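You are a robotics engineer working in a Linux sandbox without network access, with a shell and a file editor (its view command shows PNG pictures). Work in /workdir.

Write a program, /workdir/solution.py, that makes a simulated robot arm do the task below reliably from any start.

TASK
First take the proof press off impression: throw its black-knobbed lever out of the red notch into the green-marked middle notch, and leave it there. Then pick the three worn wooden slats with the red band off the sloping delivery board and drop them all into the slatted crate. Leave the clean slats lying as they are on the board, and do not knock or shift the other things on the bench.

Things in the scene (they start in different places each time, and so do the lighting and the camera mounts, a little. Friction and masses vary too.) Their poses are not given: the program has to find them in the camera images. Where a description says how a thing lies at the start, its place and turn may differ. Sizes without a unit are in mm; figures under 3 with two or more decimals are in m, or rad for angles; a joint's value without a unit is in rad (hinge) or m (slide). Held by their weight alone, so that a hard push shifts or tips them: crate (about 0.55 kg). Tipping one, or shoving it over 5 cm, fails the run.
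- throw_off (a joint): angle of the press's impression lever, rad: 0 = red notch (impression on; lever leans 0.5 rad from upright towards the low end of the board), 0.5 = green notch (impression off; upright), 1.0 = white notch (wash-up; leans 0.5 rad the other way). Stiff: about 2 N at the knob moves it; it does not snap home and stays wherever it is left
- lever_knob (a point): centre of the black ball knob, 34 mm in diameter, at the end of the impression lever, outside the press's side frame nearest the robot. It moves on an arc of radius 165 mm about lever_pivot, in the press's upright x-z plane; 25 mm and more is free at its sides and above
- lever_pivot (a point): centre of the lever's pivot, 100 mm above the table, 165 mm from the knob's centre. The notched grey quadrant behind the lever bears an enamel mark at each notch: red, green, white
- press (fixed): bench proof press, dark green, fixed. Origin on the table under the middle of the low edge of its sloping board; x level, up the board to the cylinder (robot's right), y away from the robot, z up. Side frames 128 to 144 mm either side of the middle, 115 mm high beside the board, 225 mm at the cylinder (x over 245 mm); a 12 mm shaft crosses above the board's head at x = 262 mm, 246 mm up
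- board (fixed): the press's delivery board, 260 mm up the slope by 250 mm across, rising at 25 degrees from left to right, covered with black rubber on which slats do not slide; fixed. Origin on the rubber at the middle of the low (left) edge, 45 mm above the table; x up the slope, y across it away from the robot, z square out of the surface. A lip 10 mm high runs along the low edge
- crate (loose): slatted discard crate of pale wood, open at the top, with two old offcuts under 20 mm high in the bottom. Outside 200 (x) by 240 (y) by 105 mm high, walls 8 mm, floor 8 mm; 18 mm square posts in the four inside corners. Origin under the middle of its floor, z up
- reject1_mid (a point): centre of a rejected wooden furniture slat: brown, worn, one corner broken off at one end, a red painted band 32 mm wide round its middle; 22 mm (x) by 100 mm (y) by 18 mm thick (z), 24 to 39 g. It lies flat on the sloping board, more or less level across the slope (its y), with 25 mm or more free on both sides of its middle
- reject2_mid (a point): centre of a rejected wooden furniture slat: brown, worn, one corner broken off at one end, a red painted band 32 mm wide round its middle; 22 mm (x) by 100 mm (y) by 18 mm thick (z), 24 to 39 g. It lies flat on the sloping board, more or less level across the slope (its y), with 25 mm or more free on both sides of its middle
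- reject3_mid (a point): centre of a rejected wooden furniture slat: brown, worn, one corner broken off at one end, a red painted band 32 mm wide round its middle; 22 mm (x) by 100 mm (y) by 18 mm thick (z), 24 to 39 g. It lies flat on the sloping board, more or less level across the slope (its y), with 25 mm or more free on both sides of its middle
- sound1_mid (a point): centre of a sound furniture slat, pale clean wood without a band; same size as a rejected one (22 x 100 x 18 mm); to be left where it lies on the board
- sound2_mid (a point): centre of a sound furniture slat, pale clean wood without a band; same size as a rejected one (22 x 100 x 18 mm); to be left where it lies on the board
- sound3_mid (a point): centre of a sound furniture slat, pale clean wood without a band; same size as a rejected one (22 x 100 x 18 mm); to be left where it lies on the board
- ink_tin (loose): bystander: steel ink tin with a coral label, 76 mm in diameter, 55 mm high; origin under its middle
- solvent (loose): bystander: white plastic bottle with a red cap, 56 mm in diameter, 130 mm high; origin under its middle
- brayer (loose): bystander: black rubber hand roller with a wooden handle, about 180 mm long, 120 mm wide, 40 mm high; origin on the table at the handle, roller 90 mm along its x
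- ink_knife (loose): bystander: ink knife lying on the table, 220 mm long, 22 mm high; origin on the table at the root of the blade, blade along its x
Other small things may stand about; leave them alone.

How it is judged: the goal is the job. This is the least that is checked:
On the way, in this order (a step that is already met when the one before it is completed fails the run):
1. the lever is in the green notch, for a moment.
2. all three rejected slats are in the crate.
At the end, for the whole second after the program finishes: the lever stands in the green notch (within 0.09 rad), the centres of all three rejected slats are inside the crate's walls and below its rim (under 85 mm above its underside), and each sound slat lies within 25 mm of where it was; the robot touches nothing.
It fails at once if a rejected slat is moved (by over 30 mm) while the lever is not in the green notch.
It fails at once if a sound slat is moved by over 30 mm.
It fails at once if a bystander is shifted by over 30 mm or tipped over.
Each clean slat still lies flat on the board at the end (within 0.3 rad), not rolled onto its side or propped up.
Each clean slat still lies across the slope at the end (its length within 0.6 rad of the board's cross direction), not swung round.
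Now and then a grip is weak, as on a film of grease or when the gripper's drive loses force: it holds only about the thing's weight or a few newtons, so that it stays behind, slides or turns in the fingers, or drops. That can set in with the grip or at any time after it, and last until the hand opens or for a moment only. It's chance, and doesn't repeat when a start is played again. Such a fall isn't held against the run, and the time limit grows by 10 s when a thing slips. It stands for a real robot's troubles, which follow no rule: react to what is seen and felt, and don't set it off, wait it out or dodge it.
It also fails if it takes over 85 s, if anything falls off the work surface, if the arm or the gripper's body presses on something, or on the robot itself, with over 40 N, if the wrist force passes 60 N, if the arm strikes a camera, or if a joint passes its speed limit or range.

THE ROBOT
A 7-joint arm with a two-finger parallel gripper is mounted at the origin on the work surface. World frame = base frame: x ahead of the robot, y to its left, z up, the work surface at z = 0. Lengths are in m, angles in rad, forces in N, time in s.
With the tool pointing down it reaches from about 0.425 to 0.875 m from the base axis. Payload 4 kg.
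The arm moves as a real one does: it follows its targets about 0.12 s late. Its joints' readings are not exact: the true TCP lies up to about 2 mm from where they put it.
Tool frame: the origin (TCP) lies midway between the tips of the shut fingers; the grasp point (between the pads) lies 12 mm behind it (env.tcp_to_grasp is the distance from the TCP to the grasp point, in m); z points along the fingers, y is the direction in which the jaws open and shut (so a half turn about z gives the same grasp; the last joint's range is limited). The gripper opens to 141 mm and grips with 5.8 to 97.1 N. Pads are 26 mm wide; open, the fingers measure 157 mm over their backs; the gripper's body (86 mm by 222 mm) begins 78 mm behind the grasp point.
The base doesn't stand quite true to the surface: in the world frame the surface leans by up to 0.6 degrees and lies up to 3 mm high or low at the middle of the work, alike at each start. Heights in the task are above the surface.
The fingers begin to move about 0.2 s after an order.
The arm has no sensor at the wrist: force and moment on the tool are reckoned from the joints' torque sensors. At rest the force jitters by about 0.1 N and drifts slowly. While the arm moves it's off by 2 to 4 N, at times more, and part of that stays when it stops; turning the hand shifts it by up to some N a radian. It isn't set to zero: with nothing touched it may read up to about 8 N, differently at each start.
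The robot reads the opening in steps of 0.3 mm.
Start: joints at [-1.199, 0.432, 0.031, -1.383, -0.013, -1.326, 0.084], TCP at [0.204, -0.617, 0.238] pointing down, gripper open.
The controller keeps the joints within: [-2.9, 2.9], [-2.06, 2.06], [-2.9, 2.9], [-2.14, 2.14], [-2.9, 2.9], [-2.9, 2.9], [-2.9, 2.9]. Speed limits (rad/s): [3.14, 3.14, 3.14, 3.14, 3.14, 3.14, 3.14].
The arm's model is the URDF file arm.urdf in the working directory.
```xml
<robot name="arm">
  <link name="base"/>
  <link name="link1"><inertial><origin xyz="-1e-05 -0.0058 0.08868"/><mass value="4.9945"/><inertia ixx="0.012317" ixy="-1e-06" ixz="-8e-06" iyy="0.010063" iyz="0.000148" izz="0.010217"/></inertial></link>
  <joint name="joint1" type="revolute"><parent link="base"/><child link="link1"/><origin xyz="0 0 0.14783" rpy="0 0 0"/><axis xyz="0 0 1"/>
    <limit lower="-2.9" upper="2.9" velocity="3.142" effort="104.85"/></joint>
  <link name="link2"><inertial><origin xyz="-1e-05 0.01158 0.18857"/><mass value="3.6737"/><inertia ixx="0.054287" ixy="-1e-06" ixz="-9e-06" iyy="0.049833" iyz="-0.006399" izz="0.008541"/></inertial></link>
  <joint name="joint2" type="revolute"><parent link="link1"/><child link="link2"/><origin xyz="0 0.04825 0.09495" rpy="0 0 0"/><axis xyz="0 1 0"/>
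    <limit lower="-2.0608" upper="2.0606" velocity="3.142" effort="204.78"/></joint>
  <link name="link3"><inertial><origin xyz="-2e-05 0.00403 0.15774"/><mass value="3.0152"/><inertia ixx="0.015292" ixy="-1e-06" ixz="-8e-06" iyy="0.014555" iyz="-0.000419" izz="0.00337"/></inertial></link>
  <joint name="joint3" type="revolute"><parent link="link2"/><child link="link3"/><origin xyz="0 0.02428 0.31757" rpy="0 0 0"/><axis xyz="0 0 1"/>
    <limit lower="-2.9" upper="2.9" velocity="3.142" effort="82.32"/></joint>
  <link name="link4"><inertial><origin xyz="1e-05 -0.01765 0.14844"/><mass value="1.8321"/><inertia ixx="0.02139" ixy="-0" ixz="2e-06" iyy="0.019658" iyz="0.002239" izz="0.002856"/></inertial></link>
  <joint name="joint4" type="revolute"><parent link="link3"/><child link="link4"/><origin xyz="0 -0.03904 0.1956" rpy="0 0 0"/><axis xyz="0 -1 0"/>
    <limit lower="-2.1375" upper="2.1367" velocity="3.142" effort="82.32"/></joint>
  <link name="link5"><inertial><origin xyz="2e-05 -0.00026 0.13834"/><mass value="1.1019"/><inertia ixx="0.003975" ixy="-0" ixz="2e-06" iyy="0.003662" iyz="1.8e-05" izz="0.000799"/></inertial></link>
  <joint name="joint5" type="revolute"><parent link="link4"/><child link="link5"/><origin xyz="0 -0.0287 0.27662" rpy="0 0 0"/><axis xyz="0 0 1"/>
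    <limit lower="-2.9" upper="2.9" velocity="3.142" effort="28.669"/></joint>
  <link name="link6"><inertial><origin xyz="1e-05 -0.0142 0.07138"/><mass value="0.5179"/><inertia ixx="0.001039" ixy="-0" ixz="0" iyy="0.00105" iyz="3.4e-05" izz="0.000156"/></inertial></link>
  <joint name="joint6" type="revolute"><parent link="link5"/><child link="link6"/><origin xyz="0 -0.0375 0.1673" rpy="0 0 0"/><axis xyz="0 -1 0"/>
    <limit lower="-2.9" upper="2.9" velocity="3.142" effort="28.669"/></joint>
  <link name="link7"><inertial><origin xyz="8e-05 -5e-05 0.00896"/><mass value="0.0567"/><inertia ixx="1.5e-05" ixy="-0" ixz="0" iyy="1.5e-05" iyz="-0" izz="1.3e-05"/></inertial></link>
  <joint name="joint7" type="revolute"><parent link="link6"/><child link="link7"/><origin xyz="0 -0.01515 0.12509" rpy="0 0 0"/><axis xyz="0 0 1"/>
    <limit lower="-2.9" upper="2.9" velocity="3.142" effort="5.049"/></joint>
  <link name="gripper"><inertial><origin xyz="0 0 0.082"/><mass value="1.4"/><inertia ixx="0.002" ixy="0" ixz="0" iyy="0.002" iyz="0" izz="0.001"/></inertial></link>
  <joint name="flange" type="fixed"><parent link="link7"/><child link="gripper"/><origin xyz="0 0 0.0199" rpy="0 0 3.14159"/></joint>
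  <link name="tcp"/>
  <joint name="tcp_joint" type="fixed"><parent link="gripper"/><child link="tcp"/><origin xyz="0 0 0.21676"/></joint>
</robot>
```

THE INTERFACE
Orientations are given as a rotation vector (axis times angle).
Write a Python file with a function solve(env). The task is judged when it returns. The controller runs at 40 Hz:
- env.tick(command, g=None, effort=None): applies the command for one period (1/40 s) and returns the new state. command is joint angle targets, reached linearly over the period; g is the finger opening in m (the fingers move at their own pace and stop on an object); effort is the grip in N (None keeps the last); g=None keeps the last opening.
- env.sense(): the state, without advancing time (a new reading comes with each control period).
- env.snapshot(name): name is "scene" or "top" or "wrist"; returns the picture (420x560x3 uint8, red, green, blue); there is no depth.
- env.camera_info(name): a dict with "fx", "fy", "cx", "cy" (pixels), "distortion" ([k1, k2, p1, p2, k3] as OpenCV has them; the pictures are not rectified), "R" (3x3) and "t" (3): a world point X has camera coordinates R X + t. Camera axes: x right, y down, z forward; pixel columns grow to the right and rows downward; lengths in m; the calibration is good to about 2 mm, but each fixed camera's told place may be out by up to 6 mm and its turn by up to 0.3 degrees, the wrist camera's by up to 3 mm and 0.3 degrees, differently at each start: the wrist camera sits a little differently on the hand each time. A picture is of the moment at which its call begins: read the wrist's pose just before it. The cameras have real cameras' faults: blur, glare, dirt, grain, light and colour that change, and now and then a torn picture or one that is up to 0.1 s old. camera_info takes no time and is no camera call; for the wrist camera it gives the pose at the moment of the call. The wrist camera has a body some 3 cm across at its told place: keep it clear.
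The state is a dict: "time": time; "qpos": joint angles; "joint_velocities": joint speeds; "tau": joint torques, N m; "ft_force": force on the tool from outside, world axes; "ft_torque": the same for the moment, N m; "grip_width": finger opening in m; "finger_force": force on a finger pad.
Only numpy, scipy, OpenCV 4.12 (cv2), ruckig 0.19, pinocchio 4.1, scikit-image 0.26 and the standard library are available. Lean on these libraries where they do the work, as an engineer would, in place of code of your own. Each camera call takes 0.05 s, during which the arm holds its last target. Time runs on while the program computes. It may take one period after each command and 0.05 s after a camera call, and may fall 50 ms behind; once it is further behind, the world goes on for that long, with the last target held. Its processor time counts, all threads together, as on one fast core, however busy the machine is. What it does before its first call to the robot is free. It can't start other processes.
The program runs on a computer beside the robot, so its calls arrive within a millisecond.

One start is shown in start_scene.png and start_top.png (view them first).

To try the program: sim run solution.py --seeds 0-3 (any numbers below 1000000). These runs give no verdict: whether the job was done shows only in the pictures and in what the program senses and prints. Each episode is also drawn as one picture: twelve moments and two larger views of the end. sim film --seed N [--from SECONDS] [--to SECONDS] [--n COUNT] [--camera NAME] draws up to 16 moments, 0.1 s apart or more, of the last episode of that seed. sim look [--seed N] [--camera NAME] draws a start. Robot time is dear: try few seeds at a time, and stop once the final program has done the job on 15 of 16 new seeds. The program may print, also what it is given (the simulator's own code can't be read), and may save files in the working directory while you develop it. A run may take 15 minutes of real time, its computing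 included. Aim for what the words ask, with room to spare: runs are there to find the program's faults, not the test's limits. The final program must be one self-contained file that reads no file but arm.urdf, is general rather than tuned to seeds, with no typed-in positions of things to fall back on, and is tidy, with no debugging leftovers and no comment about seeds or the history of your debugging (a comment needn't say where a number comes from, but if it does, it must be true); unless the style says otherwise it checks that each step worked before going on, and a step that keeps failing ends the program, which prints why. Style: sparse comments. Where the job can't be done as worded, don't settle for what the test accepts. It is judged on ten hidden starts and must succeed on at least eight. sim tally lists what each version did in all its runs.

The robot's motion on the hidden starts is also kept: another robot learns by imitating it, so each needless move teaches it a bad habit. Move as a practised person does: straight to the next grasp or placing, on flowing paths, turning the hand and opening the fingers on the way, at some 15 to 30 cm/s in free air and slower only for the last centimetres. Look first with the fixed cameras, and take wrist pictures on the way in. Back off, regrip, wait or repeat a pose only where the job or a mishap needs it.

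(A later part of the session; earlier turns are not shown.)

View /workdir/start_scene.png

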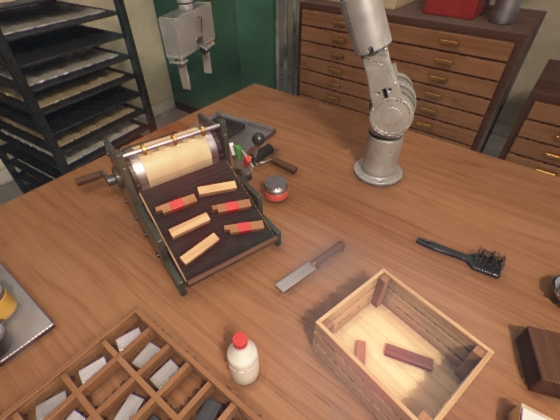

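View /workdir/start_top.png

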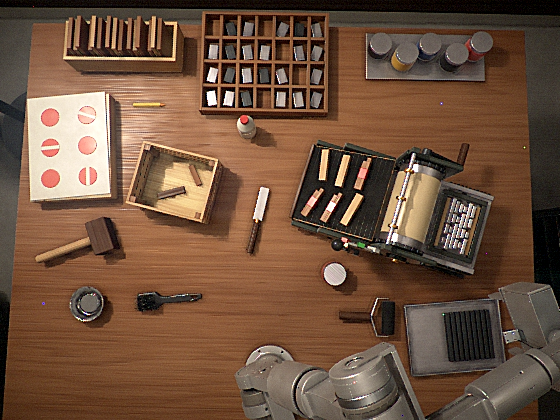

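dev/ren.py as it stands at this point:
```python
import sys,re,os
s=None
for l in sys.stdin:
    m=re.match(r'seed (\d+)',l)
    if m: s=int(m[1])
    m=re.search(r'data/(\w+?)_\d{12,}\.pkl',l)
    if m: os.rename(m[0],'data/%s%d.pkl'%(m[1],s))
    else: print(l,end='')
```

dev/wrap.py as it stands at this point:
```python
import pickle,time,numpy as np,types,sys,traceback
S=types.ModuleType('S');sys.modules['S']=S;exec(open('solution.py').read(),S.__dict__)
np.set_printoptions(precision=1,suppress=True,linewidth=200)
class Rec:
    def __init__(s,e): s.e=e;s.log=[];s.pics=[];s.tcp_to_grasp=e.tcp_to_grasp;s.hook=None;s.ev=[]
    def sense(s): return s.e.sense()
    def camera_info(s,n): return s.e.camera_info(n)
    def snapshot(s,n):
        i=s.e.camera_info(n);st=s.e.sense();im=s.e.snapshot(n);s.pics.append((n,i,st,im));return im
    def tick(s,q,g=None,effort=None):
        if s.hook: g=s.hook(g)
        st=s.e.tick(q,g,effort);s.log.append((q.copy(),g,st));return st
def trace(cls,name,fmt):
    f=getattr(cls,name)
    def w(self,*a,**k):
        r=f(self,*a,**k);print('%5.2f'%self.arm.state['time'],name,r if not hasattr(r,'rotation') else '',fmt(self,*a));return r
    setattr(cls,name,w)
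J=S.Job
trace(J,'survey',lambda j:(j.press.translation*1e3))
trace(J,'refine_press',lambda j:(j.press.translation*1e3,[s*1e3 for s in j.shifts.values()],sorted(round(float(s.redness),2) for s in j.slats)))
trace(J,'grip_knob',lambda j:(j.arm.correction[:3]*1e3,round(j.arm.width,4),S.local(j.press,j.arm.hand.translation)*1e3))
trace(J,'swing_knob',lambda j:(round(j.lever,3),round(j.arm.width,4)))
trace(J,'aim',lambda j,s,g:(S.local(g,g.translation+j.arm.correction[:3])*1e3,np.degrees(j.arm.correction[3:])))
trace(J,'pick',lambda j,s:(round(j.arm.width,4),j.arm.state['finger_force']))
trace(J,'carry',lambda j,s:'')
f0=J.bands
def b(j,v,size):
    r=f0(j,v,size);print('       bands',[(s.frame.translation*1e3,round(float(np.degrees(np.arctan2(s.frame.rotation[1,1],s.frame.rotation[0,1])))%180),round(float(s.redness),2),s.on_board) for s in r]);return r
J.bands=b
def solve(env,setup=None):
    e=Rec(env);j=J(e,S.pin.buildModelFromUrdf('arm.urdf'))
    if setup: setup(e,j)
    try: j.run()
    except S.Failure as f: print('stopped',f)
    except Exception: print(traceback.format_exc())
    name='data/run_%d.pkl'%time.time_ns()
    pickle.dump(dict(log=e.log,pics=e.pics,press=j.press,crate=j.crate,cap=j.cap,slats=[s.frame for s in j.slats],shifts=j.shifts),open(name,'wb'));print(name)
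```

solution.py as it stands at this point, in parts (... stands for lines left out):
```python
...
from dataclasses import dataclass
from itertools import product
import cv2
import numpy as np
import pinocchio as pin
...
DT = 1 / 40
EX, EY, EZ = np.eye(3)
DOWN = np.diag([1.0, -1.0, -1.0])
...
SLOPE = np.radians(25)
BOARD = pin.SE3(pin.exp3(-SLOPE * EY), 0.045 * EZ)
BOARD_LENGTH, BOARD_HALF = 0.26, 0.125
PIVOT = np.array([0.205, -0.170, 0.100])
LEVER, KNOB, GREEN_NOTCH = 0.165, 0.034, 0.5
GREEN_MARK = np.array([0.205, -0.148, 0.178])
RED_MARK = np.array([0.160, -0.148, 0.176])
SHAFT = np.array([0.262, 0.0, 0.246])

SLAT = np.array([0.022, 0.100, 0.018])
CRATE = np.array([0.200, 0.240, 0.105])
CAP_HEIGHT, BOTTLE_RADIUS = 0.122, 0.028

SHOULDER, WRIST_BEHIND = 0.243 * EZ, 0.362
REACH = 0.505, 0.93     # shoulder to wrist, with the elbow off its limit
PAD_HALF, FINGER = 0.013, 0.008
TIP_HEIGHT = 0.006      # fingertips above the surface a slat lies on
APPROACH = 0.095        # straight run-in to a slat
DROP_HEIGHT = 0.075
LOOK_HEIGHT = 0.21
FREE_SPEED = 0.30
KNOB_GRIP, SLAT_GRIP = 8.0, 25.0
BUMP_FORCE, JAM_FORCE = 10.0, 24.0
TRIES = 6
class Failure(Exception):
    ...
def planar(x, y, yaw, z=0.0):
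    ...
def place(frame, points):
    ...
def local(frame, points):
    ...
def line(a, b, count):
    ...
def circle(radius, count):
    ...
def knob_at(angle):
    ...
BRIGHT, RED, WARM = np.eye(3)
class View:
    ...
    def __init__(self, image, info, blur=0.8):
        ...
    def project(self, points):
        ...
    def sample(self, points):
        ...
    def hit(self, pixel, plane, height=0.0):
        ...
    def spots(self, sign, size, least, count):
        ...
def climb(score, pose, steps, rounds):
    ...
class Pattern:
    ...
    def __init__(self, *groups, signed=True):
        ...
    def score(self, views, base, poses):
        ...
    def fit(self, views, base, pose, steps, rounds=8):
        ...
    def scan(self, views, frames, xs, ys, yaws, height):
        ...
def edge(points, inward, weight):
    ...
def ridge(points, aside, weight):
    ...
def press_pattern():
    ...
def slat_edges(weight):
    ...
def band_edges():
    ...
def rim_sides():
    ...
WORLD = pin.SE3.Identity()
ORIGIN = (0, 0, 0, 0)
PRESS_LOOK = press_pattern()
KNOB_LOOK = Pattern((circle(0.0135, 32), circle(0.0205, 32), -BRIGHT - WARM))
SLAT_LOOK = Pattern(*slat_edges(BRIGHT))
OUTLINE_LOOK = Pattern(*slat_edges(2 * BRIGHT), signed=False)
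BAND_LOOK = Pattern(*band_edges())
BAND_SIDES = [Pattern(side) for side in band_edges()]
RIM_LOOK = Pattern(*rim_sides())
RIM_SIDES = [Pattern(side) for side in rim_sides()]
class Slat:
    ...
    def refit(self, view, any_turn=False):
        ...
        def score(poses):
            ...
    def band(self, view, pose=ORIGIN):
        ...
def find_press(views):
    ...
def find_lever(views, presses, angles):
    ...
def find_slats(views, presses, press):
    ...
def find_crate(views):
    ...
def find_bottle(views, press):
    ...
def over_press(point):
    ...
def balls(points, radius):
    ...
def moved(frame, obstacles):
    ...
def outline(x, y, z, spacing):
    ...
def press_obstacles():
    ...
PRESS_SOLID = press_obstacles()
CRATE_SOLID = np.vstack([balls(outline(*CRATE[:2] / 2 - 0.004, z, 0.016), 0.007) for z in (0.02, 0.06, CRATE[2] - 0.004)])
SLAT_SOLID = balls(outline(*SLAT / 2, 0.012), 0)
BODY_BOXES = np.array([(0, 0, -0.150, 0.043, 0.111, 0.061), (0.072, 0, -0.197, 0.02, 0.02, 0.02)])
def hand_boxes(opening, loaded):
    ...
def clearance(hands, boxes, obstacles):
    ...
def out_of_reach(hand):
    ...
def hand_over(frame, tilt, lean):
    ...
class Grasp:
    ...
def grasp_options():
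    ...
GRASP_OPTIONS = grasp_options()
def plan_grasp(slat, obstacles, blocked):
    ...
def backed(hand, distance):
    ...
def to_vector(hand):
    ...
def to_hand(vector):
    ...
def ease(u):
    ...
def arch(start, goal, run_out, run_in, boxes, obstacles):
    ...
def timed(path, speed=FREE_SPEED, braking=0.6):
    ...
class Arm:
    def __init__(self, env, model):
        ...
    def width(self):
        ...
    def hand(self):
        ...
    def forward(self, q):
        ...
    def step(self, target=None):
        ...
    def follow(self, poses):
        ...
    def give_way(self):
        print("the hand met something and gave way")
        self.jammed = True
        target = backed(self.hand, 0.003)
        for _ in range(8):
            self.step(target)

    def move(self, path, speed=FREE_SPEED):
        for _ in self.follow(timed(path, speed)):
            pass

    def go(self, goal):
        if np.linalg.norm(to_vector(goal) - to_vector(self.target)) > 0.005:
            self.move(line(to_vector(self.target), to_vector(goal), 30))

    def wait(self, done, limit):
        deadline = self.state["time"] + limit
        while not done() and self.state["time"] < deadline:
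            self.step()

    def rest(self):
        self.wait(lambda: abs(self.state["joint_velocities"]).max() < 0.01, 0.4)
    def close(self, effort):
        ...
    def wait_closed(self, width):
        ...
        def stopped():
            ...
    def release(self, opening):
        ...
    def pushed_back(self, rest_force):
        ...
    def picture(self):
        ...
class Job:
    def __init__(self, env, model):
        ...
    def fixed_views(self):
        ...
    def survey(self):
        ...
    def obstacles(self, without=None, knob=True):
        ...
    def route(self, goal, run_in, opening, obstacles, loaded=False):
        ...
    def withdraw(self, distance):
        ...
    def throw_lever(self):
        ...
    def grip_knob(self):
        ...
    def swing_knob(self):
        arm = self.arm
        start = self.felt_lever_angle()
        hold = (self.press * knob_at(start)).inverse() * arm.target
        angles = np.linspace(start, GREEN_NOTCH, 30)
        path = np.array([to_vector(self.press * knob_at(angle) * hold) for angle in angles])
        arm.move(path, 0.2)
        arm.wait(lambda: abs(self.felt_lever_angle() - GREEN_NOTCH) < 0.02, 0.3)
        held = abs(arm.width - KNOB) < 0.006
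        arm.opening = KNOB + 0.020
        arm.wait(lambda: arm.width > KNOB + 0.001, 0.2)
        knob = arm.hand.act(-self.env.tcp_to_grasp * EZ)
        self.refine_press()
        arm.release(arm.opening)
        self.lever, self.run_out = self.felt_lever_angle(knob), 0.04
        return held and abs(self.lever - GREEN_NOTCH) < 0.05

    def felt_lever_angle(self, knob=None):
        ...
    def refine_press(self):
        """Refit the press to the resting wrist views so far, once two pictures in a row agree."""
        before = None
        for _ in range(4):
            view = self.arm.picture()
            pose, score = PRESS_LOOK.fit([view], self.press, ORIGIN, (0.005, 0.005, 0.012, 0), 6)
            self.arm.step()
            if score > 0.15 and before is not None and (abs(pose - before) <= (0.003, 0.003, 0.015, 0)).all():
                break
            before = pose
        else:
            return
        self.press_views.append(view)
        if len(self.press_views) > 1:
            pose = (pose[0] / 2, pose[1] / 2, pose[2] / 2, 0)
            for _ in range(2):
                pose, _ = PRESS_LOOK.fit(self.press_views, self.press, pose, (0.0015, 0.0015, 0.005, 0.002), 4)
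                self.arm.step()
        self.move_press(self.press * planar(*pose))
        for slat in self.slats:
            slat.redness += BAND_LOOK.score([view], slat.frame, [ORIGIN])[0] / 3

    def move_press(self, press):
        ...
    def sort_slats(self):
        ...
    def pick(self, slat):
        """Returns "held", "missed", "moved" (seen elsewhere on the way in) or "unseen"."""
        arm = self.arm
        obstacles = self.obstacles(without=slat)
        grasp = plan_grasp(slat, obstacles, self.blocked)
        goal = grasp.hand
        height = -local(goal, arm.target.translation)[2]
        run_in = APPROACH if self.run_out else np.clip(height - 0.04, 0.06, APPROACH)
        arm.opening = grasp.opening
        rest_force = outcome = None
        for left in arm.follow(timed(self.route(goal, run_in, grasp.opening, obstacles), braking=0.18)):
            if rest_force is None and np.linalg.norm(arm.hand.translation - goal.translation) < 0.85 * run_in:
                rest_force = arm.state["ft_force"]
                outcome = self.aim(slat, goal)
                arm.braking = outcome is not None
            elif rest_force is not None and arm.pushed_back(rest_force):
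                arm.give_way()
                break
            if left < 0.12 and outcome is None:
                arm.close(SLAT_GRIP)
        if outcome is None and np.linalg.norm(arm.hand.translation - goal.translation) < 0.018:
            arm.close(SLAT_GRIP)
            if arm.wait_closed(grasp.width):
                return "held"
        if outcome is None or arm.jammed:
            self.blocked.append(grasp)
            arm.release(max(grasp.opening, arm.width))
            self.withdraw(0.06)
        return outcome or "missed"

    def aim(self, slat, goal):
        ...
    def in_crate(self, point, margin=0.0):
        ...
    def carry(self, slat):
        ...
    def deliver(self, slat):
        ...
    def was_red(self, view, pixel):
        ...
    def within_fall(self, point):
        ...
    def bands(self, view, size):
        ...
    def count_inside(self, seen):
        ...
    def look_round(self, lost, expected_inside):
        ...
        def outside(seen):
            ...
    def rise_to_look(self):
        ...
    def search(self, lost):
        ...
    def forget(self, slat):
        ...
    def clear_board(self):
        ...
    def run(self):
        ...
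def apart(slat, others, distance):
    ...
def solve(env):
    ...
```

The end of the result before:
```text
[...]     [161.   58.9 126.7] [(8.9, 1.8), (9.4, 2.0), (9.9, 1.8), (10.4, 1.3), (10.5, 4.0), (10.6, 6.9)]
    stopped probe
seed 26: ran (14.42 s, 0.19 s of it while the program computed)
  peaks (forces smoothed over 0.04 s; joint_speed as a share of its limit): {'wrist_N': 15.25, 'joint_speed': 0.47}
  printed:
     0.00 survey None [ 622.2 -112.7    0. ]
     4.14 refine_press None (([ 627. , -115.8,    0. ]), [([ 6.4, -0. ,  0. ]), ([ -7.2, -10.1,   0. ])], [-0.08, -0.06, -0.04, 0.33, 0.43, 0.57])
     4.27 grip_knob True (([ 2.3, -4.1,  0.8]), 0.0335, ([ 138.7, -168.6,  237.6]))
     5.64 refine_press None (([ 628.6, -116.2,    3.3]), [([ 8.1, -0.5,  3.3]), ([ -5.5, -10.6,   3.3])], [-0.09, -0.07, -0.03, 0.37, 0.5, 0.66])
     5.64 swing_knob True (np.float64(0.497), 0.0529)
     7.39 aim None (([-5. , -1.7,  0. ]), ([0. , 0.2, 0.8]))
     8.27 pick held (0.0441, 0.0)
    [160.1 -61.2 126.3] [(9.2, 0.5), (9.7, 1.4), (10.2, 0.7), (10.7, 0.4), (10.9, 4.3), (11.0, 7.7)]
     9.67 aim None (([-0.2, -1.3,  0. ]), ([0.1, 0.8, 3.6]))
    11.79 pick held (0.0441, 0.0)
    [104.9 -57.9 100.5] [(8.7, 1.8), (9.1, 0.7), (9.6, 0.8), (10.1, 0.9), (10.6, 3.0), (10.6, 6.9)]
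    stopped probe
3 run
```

```bash
cd /workdir; python3 - <<'E'
s=open('solution.py').read()
def rep(a,b):
    global s
    assert s.count(a)==1,(a,s.count(a))
    s=s.replace(a,b)
rep('''                self.arm.step()
        self.move_press''','''                self.arm.step()
            pose[3] -= FIT_HIGH
        self.move_press''')
rep("SHAFT = np.array([0.262, 0.0, 0.246])\n","SHAFT = np.array([0.262, 0.0, 0.246])\nFIT_HIGH = 0.003        # the wrist fit puts the board about this much higher than the fingers feel it\n")
rep('''        arm.move(path, 0.2)
''','''        rest_force = arm.state["ft_force"]
        for _ in arm.follow(timed(path, 0.2)):
            arm.correction[2] += 2e-5 * (arm.state["ft_force"] - rest_force)[2]  # yield along the lever
''')
rep('''    def move(self, path, speed=FREE_SPEED):
        for _ in self.follow(timed(path, speed)):
            pass

    def go(self, goal):
        if np.linalg.norm(to_vector(goal) - to_vector(self.target)) > 0.005:
            self.move(line(to_vector(self.target), to_vector(goal), 30))
''','''    def go(self, goal):
        path = line(to_vector(self.target), to_vector(goal), 30)
        if np.linalg.norm(path[-1] - path[0]) > 0.005:
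            for _ in self.follow(timed(path)):
                pass
''')
open('solution.py','w').write(s)
E
sed -i "s/^def solve(env,setup=None):/f1=S.plan_grasp\ndef pg(s,o,b):\n    g=f1(s,o,b)\n    z=s.frame.rotation.T@g.hand.rotation[:,2]\n    if g.opening<.0435 or g.width>.05 or z[2]>-.999 or abs(S.local(s.frame,g.hand.translation)[1])>.005: print('       grasp',S.local(s.frame,g.hand.translation)*1e3,np.degrees(z[:2]),round(g.opening,3),'room %.3f'%S.clearance([g.hand],S.BODY_BOXES,o))\n    return g\nS.plan_grasp=pg\n&/" dev/wrap.py
cat > dev/go.sh <<'E'
cd /workdir; sim run $1 --seeds $2 | python3 dev/ren.py | sed 's/array//g;s/np.False_/F/g;s/np.True_/T/g;s/np.float64//;s/(forces smoothed.*limit)//' | grep -v 'survey\|refine_press\|drawn\|printed'
E
bash dev/go.sh dev/drop.py 0-3
```

```text
seed 0: ran (30.82 s, 1.04 s of it while the program computed)
  peaks : {'wrist_N': 7.97, 'joint_speed': 0.35}
     4.73 grip_knob True (([-4.5,  0.5, -0.4]), 0.0335, ([ 127.2, -171. ,  231.6]))
     6.21 swing_knob True ((0.493), 0.0521)
     8.23 aim None (([-4.3,  0.4,  0. ]), ([ 0. , -0.2, -1.1]))
     9.48 pick held (0.0219, 24.8616224527359)
       FORCED DROP at +0.85
    11.16 carry False 
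    the slat was lost from the grip; looking for it
           bands [(([638.5,  33. ,  73.2]), 180, 0.49, T), (([655.1, -19.8,  98.9]), 18, 0.56, T), (([596.9, 119.2,   8.8]), 12, 0.18, F)]
           bands [(([665.2, -16.1,  98.2]), 18, 0.31, T), (([647.3,  37.2,  72.1]), 0, 0.17, T)]
           bands [(([655.5, -20.8,  99.4]), 19, 0.43, T), (([591.1, 126.4,   8.8]), 17, 0.3, F), (([637.3,  33.4,  72.9]), 180, 0.38, T)]
           grasp [ 0.  0. -3.] [-19.6  -0. ] 0.122 room 0.005
    14.53 aim unseen (([0., 0., 0.]), ([0., 0., 0.]))
    14.78 pick unseen (0.122, 0.0)
    the slat was unseen; looking for it
           bands [(([601.7, 141.5,   8.8]), 21, 0.18, F)]
           bands []
           bands [(([591.4, 126.3,   8.8]), 17, 0.26, F), (([655.7, -20.8,  99.4]), 18, 0.35, T), (([637.6,  33.2,  73. ]), 180, 0.31, T)]
           grasp [ 0.  0. -3.] [-19.6  -0. ] 0.122 room 0.005
    17.70 aim unseen (([0., 0., 0.]), ([0., 0., 0.]))
    17.95 pick unseen (0.122, 0.0)
    the slat was unseen; looking for it
           bands [(([601.9, 141.2,   8.8]), 20, 0.17, F)]
           bands []
           bands [(([655.4, -21. ,  99.4]), 18, 0.35, T), (([592.3, 126.3,   8.8]), 17, 0.27, F), (([637.6,  33.2,  73. ]), 180, 0.27, T)]
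           grasp [ 0.  0. -3.] [-19.6  -0. ] 0.122 room 0.005
    20.89 aim unseen (([0., 0., 0.]), ([0., 0., 0.]))
    21.14 pick unseen (0.122, 0.0)
    the slat was unseen; looking for it
           bands [(([645.2,  34.6,  73.1]), 1, 0.07, T), (([601.8, 141.6,   8.8]), 20, 0.18, F)]
           bands []
           bands [(([655.7, -20.8,  99.4]), 19, 0.42, T), (([592. , 126.4,   8.8]), 17, 0.26, F), (([637.4,  33.4,  72.9]), 0, 0.36, T)]
           grasp [ 0.  0. -3.] [-19.6  -0. ] 0.122 room 0.005
    24.07 aim unseen (([0., 0., 0.]), ([0., 0., 0.]))
    24.32 pick unseen (0.122, 0.0)
    the slat was unseen; looking for it
           bands [(([644.5,  34.7,  73. ]), 1, 0.09, T), (([602.2, 143.7,   8.8]), 20, 0.17, F)]
           bands []
           bands [(([656. , -20.7,  99.4]), 18, 0.39, T), (([592. , 126.8,   8.8]), 17, 0.3, F), (([637.6,  33.3,  72.9]), 180, 0.31, T)]
           grasp [ 0.  0. -3.] [-19.6  -0. ] 0.122 room 0.005
    27.24 aim unseen (([0., 0., 0.]), ([0., 0., 0.]))
    27.49 pick unseen (0.122, 0.0)
    the slat was unseen; looking for it
           bands [(([646.3,  29.9,  75.3]), 29, 0.35, T), (([601.9, 141.5,   8.8]), 20, 0.18, F)]
           bands []
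           bands [(([655.6, -20.7,  99.3]), 18, 0.37, T), (([592.3, 127. ,   8.8]), 17, 0.26, F), (([637.8,  33.3,  73. ]), 180, 0.34, T)]
    stopped a rejected slat could not be brought to the crate
seed 1: ran (52.48 s, 0.38 s of it while the program computed)
  peaks : {'wrist_N': 23.87, 'joint_speed': 0.53}
     4.47 grip_knob True (([ 1.4, -1.7,  0.4]), 0.0335, ([ 132.2, -169.8,  235.7]))
     5.95 swing_knob True ((0.487), 0.0529)
     7.97 aim None (([-3.6, -0.8,  0. ]), ([ 0. , -0.2, -0.8]))
     9.20 pick held (0.0219, 24.976284205913544)
       FORCED DROP at +1.23
    11.25 carry False 
    the slat was lost from the grip; looking for it
           bands [(([582.9, 142.2,   8. ]), 15, 0.62, F)]
           grasp [-0.5  0.   1. ] [-14.8  -0. ] 0.044 room 0.007
    13.57 aim None (([ 3.1, -4.3,  1.1]), ([ 0. , -0.1, -1. ]))
    14.79 pick held (0.0235, 23.985896510494058)
    16.87 carry True 
    18.82 aim None (([-3.5,  0.7,  0. ]), ([-0. ,  0.1,  0.3]))
    20.07 pick held (0.0219, 24.932707250118256)
       FORCED DROP at +1.18
    22.07 carry False 
    the slat was lost from the grip; looking for it
           bands [(([547.9, 281. ,  20. ]), 35, 0.55, F), (([562.6, 225.7,  20. ]), 12, 0.52, F), (([657. , -42. ,  67.5]), 26, 0.24, T)]
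           bands [(([555.7, 282.2,  20. ]), 32, 0.46, F), (([570.8, 228.2,  20. ]), 16, 0.37, F), (([ 647.4, -107.3,   97.6]), 172, 0.08, T)]
           bands [(([560. , 221.4,  20. ]), 15, 0.39, F), (([546.4, 276.1,  20. ]), 32, 0.45, F), (([ 640.8, -112.1,   99.7]), 172, 0.41, T)]
    25.50 aim None (([-3.6, -0.7,  0. ]), ([ 0. , -0.1, -0.4]))
    26.77 pick held (0.0219, 24.98443365097046)
       FORCED DROP at +0.27
    27.85 carry False 
    the slat was lost from the grip; looking for it
           bands [(([643.7, -37.8,  65.2]), 178, 0.71, T), (([624.8, 299.7,  20. ]), 50, 0.07, F), (([611.9, 285.3,  20. ]), 71, 0.12, F), (([ 522.7, -201.8,  138.5]), 50, 0.15, T), (([535. , -93.1,  88.2]), 148, 0.08, T)]
           grasp [-8. -0. -3.] [19.6  0. ] 0.107 room -0.003
    30.48 aim None (([ 3.3, -7.7,  1.2]), ([0.1, 0.3, 2.3]))
    the hand met something and gave way
    33.98 pick missed (0.1073, 0.0)
    the slat was missed; looking for it
           bands [(([648.6, -39.3,  66. ]), 178, 0.44, T), (([ 527.8, -202.4,  138.9]), 163, 0.08, T)]
           grasp [-2.2 12.  -2.8] [4.9 9.9] 0.031 room 0.021
    37.02 aim None (([-3.9, -1. , -0.8]), ([-0.4, -1. , -5.8]))
    the hand met something and gave way
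    39.45 pick missed (0.0315, 0.0)
    the slat was missed; looking for it
           bands [(([643.6, -38.7,  65.6]), 175, 0.73, T)]
           grasp [-8.  1. -3.] [9.9 0. ] 0.106 room 0.027
    42.38 aim moved (([0., 0., 0.]), ([0., 0., 0.]))
    42.62 pick moved (0.106, 0.0)
           grasp [-0.6  0.  -0.2] [-9.8  9.9] 0.026 room 0.051
    42.70 aim None (([-0.2,  0.8, -0.2]), ([0.1, 0.3, 0.8]))
    the hand met something and gave way
    46.77 pick missed (0.0261, 0.0)
    the slat was missed; looking for it
           bands [(([646.8, -38.3,  65.5]), 3, 0.77, T), (([614.1, 232.2,  20. ]), 68, 0.08, F), (([663.8, 238.9,  20. ]), 75, 0.1, F), (([634.8,  -6.2,   8. ]), 32, 0.17, F)]
           grasp [-2.1 36.  -3. ] [0.  9.9] 0.03 room 0.015
    48.60 aim None (([-3.8, -5.8, -0.7]), ([0.6, 1.5, 6.5]))
    the hand met something and gave way
    50.12 pick missed (0.0302, 0.0)
    the slat was missed; looking for it
           bands [(([643.4, -38.5,  65.5]), 175, 0.76, T), (([643.4, 218.6,  20. ]), 171, 0.13, F)]
    stopped a rejected slat could not be brought to the crate
seed 2: ran (52.23 s, 0.62 s of it while the program computed)
  peaks : {'wrist_N': 9.3, 'joint_speed': 0.57}
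     4.16 grip_knob True (([-5.9,  0.9, -0. ]), 0.0335, ([ 132.1, -170. ,  235.3]))
     5.58 swing_knob True ((0.484), 0.0521)
     7.51 aim None (([-6.7,  0.3,  0. ]), ([0. , 0.8, 3.7]))
     8.76 pick held (0.0219, 24.85236883163452)
       FORCED DROP at +0.38
     9.96 carry False 
    the slat was lost from the grip; looking for it
           bands [(([ 625.1, -190.1,   70.7]), 174, 0.58, T), (([ 604.2, -315.3,  129.9]), 3, 0.2, T), (([540. ,  -8.4,   7.5]), 127, 0.49, F)]
    11.86 aim None (([-3.5, -3.7,  0. ]), ([ 0. ,  0. , -0.7]))
    13.16 pick held (0.0178, 24.93346095085144)
    15.56 carry True 
    17.93 aim None (([ 0.2, -0.6, -0. ]), ([ 0., -0.,  0.]))
    19.21 pick held (0.0219, 24.966060519218445)
       FORCED DROP at +1.06
    21.08 carry False 
    the slat was lost from the grip; looking for it
           bands [(([590.4, 183.4,   7.5]), 8, 0.4, F)]
           bands [(([ 615.1, -315.3,  129. ]), 3, 0.59, T), (([546.5, 271.7,  19.5]), 172, 0.53, F)]
           bands [(([526.8, 255.8,  19.5]), 168, 0.46, F), (([586.3, 171.5,   7.5]), 11, 0.4, F), (([ 608.7, -319.3,  131.4]), 3, 0.21, T)]
           grasp [ 0.  0. -3.] [-19.6   0. ] 0.122 room 0.016
    24.48 aim moved (([0., 0., 0.]), ([0., 0., 0.]))
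    24.73 pick moved (0.122, 0.0)
           grasp [ 0.   0.  -2.8] [-28.6   0. ] 0.122 room 0.021
    24.76 aim None (([ 0.2, -0.4,  0.1]), ([ -2.9,  -1.7, -10.9]))
    the hand met something and gave way
    27.86 pick missed (0.122, 0.0)
    the slat was missed; looking for it
           bands [(([608.4, 184.4,   7.5]), 6, 0.29, F)]
           bands [(([ 614.7, -315.5,  129.2]), 4, 0.56, T), (([546.9, 273.7,  19.5]), 169, 0.55, F), (([605.2, 183.7,   7.5]), 8, 0.44, F)]
           bands [(([526.7, 258.7,  19.5]), 168, 0.48, F), (([ 608.4, -319.4,  131.4]), 5, 0.16, T), (([592.3, 171. ,   7.5]), 3, 0.37, F)]
           grasp [ 0.   0.  -2.8] [-28.6   0. ] 0.122 room 0.024
    30.88 aim None (([0.1, 2. , 0.1]), ([-0.5, -0.3, -2. ]))
    the hand met something and gave way
    32.30 pick held (0.0996, 25.000068247318268)
    34.75 carry True 
    38.05 aim None (([4. , 0.3, 0. ]), ([ 0., -0.,  0.]))
    39.30 pick held (0.0219, 24.955363869667053)
       FORCED DROP at +0.40
    40.50 carry False 
    the slat was lost from the grip; looking for it
           bands [(([ 607. , -260.4,  104.4]), 179, 0.47, T)]
           bands [(([561.8, 315. ,  19.5]), 9, 0.57, F), (([ 616. , -260.3,  103.7]), 180, 0.48, T), (([547.1, 273.1,  19.5]), 171, 0.51, F), (([432.7, 327.9,   7.5]), 92, 0.1, F)]
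           bands [(([526.5, 258.1,  19.5]), 172, 0.22, F), (([ 609.2, -265.1,  106.4]), 0, 0.16, T), (([540.1, 298.1,  19.5]), 11, 0.31, F)]
           bands [(([ 604.7, -259.2,  104.1]), 179, 0.37, T), (([539. , 280.4,  19.5]), 175, 0.36, F), (([553.2, 321.2,  19.5]), 4, 0.08, F)]
           bands [(([561.9, 315.1,  19.5]), 11, 0.53, F), (([ 616.1, -259.8,  103.4]), 0, 0.51, T), (([614. , 451.7,   7.5]), 142, 0.09, F)]
           bands [(([526.5, 258.1,  19.5]), 172, 0.22, F), (([ 608.9, -264.8,  106.3]), 180, 0.18, T), (([540.1, 298.1,  19.5]), 11, 0.29, F)]
           grasp [-0.  0. -3.] [0. 0.] 0.026 room 0.072
    45.24 aim None (([-7.2, -0.7, -0. ]), ([-0.1, -0.5, -2.5]))
    46.37 pick held (0.0219, 24.767971336841583)
    49.64 carry True 
           bands [(([548.5, 308.4,  19.5]), 10, 0.53, F), (([535.3, 266.9,  19.5]), 175, 0.43, F), (([532.3, 363.5,  19.5]), 178, 0.5, F)]
    done: lever at 0.48 rad, 3 slats let go in the crate, 3 seen in it
seed 3: ran (43.06 s, 0.76 s of it while the program computed)
  peaks : {'wrist_N': 9.77, 'joint_speed': 0.48}
     4.18 grip_knob True (([-2.5,  4.8, -1. ]), 0.0335, ([ 142.1, -172.8,  238.4]))
     5.81 swing_knob True ((0.484), 0.0521)
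     7.81 aim None (([-4. , -2.5,  0. ]), ([-0. , -0.4, -1.8]))
     9.06 pick held (0.0219, 24.652622044086456)
       FORCED DROP at +0.43
    10.31 carry False 
    the slat was lost from the grip; looking for it
           bands [(([ 471. , -132.9,   72. ]), 11, 0.11, T), (([ 587. , -203.4,  103.1]), 161, 0.63, T), (([551.7,  41. ,   8.5]), 10, 0.54, F)]
    12.11 aim None (([-3.3,  2.4,  0. ]), ([ 0. ,  0. , -1.3]))
    13.38 pick held (0.0219, 24.959612488746643)
    15.53 carry True 
    17.68 aim None (([-7.7, -0.5, -0. ]), ([0. , 0.1, 0.3]))
    18.96 pick held (0.0219, 24.97329533100128)
       FORCED DROP at +1.00
    20.76 carry False 
    the slat was lost from the grip; looking for it
           bands [(([414.3, 272.5,  20.5]), 14, 0.67, F), (([408.6, 485.3,   8.5]), 175, 0.08, F), (([479.9, 433.5,   8.5]), 144, 0.07, F)]
           bands [(([465.8, 166. ,   8.5]), 179, 0.51, F), (([415.3, 268.8,  20.5]), 109, 0.38, F), (([ 595.2, -202.3,  102.5]), 162, 0.1, T)]
           bands [(([408.9, 264.7,  20.5]), 15, 0.33, F), (([461.1, 153.1,   8.5]), 160, 0.12, F)]
           grasp [ 8.  0. -3.] [0. 0.] 0.122 room -0.013
    23.81 aim unseen (([0., 0., 0.]), ([0., 0., 0.]))
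    24.06 pick unseen (0.122, 0.0)
    the slat was unseen; looking for it
           bands [(([418.9, 272.8,  20.5]), 14, 0.59, F), (([462.8, 150.9,   8.5]), 174, 0.09, F)]
           bands [(([461.2, 164.6,   8.5]), 175, 0.41, F), (([ 595. , -202.8,  102.7]), 161, 0.28, T)]
           bands [(([408.6, 264.7,  20.5]), 14, 0.32, F), (([ 588. , -206.3,  104.4]), 162, 0.12, T), (([460.9, 153.4,   8.5]), 160, 0.13, F)]
           grasp [ 3.7 36.   3.3] [-12.8 -28.6] 0.033 room 0.005
    27.73 aim unseen (([0., 0., 0.]), ([0., 0., 0.]))
    27.98 pick unseen (0.033, 0.0)
    the slat was unseen; looking for it
           bands [(([446.6, 177. ,   8.5]), 173, 0.15, F), (([ 651.5, -111.9,   59.5]), 166, 0.08, T)]
           bands [(([465.4, 166.8,   8.5]), 178, 0.45, F), (([ 595.2, -202.5,  102.6]), 162, 0.12, T), (([431.7, 268.3,  20.5]), 129, 0.38, F), (([ 470.3, -278. ,  139.6]), 145, 0.11, T)]
           bands [(([408.8, 265. ,  20.5]), 14, 0.35, F), (([ 589.3, -205.9,  104.3]), 159, 0.12, T), (([458.8, 152. ,   8.5]), 160, 0.15, F)]
           grasp [ 8. -0. -3.] [0. 0.] 0.122 room -0.013
    31.99 aim unseen (([0., 0., 0.]), ([0., 0., 0.]))
    32.24 pick unseen (0.122, 0.0)
    the slat was unseen; looking for it
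           bands [(([418.8, 272.7,  20.5]), 15, 0.63, F), (([463.3, 150.3,   8.5]), 174, 0.12, F), (([316.2, 393.6,   8.5]), 143, 0.09, F)]
           bands [(([457.1, 165.3,   8.5]), 174, 0.11, F), (([ 595.4, -202.8,  102.7]), 162, 0.27, T)]
           bands [(([408.9, 264.8,  20.5]), 14, 0.32, F), (([ 587.9, -206.3,  104.4]), 162, 0.12, T), (([460.9, 153.4,   8.5]), 160, 0.13, F)]
           grasp [ -0.3 -36.    4.2] [12.8 28.6] 0.039 room 0.017
    36.11 aim unseen (([0., 0., 0.]), ([0., 0., 0.]))
    36.36 pick unseen (0.0392, 0.0)
    the slat was unseen; looking for it
           bands [(([455.2, 173.2,   8.5]), 35, 0.18, F)]
           bands [(([422.9, 271.4,  20.5]), 17, 0.17, F), (([465.4, 167.5,   8.5]), 1, 0.46, F), (([ 595.2, -202.7,  102.6]), 162, 0.2, T), (([ 470.3, -277.8,  139.6]), 144, 0.12, T)]
           bands [(([408.7, 265. ,  20.5]), 13, 0.36, F), (([ 588.6, -206.4,  104.5]), 161, 0.09, T)]
           grasp [ 3.7 36.   3.3] [-12.8 -28.6] 0.033 room 0.004
    39.52 aim unseen (([0., 0., 0.]), ([0., 0., 0.]))
    39.77 pick unseen (0.033, 0.0)
    the slat was unseen; looking for it
           bands [(([446.6, 170.7,   8.5]), 173, 0.3, F), (([403.9, 282.9,  20.5]), 107, 0.15, F)]
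           bands [(([ 595.2, -202.6,  102.6]), 161, 0.13, T), (([ 470.9, -277.7,  139.5]), 146, 0.14, T)]
           bands [(([409.2, 265.5,  20.5]), 15, 0.35, F), (([456.7, 146.3,   8.5]), 16, 0.08, F)]
    stopped a rejected slat could not be brought to the crate
4 run
```

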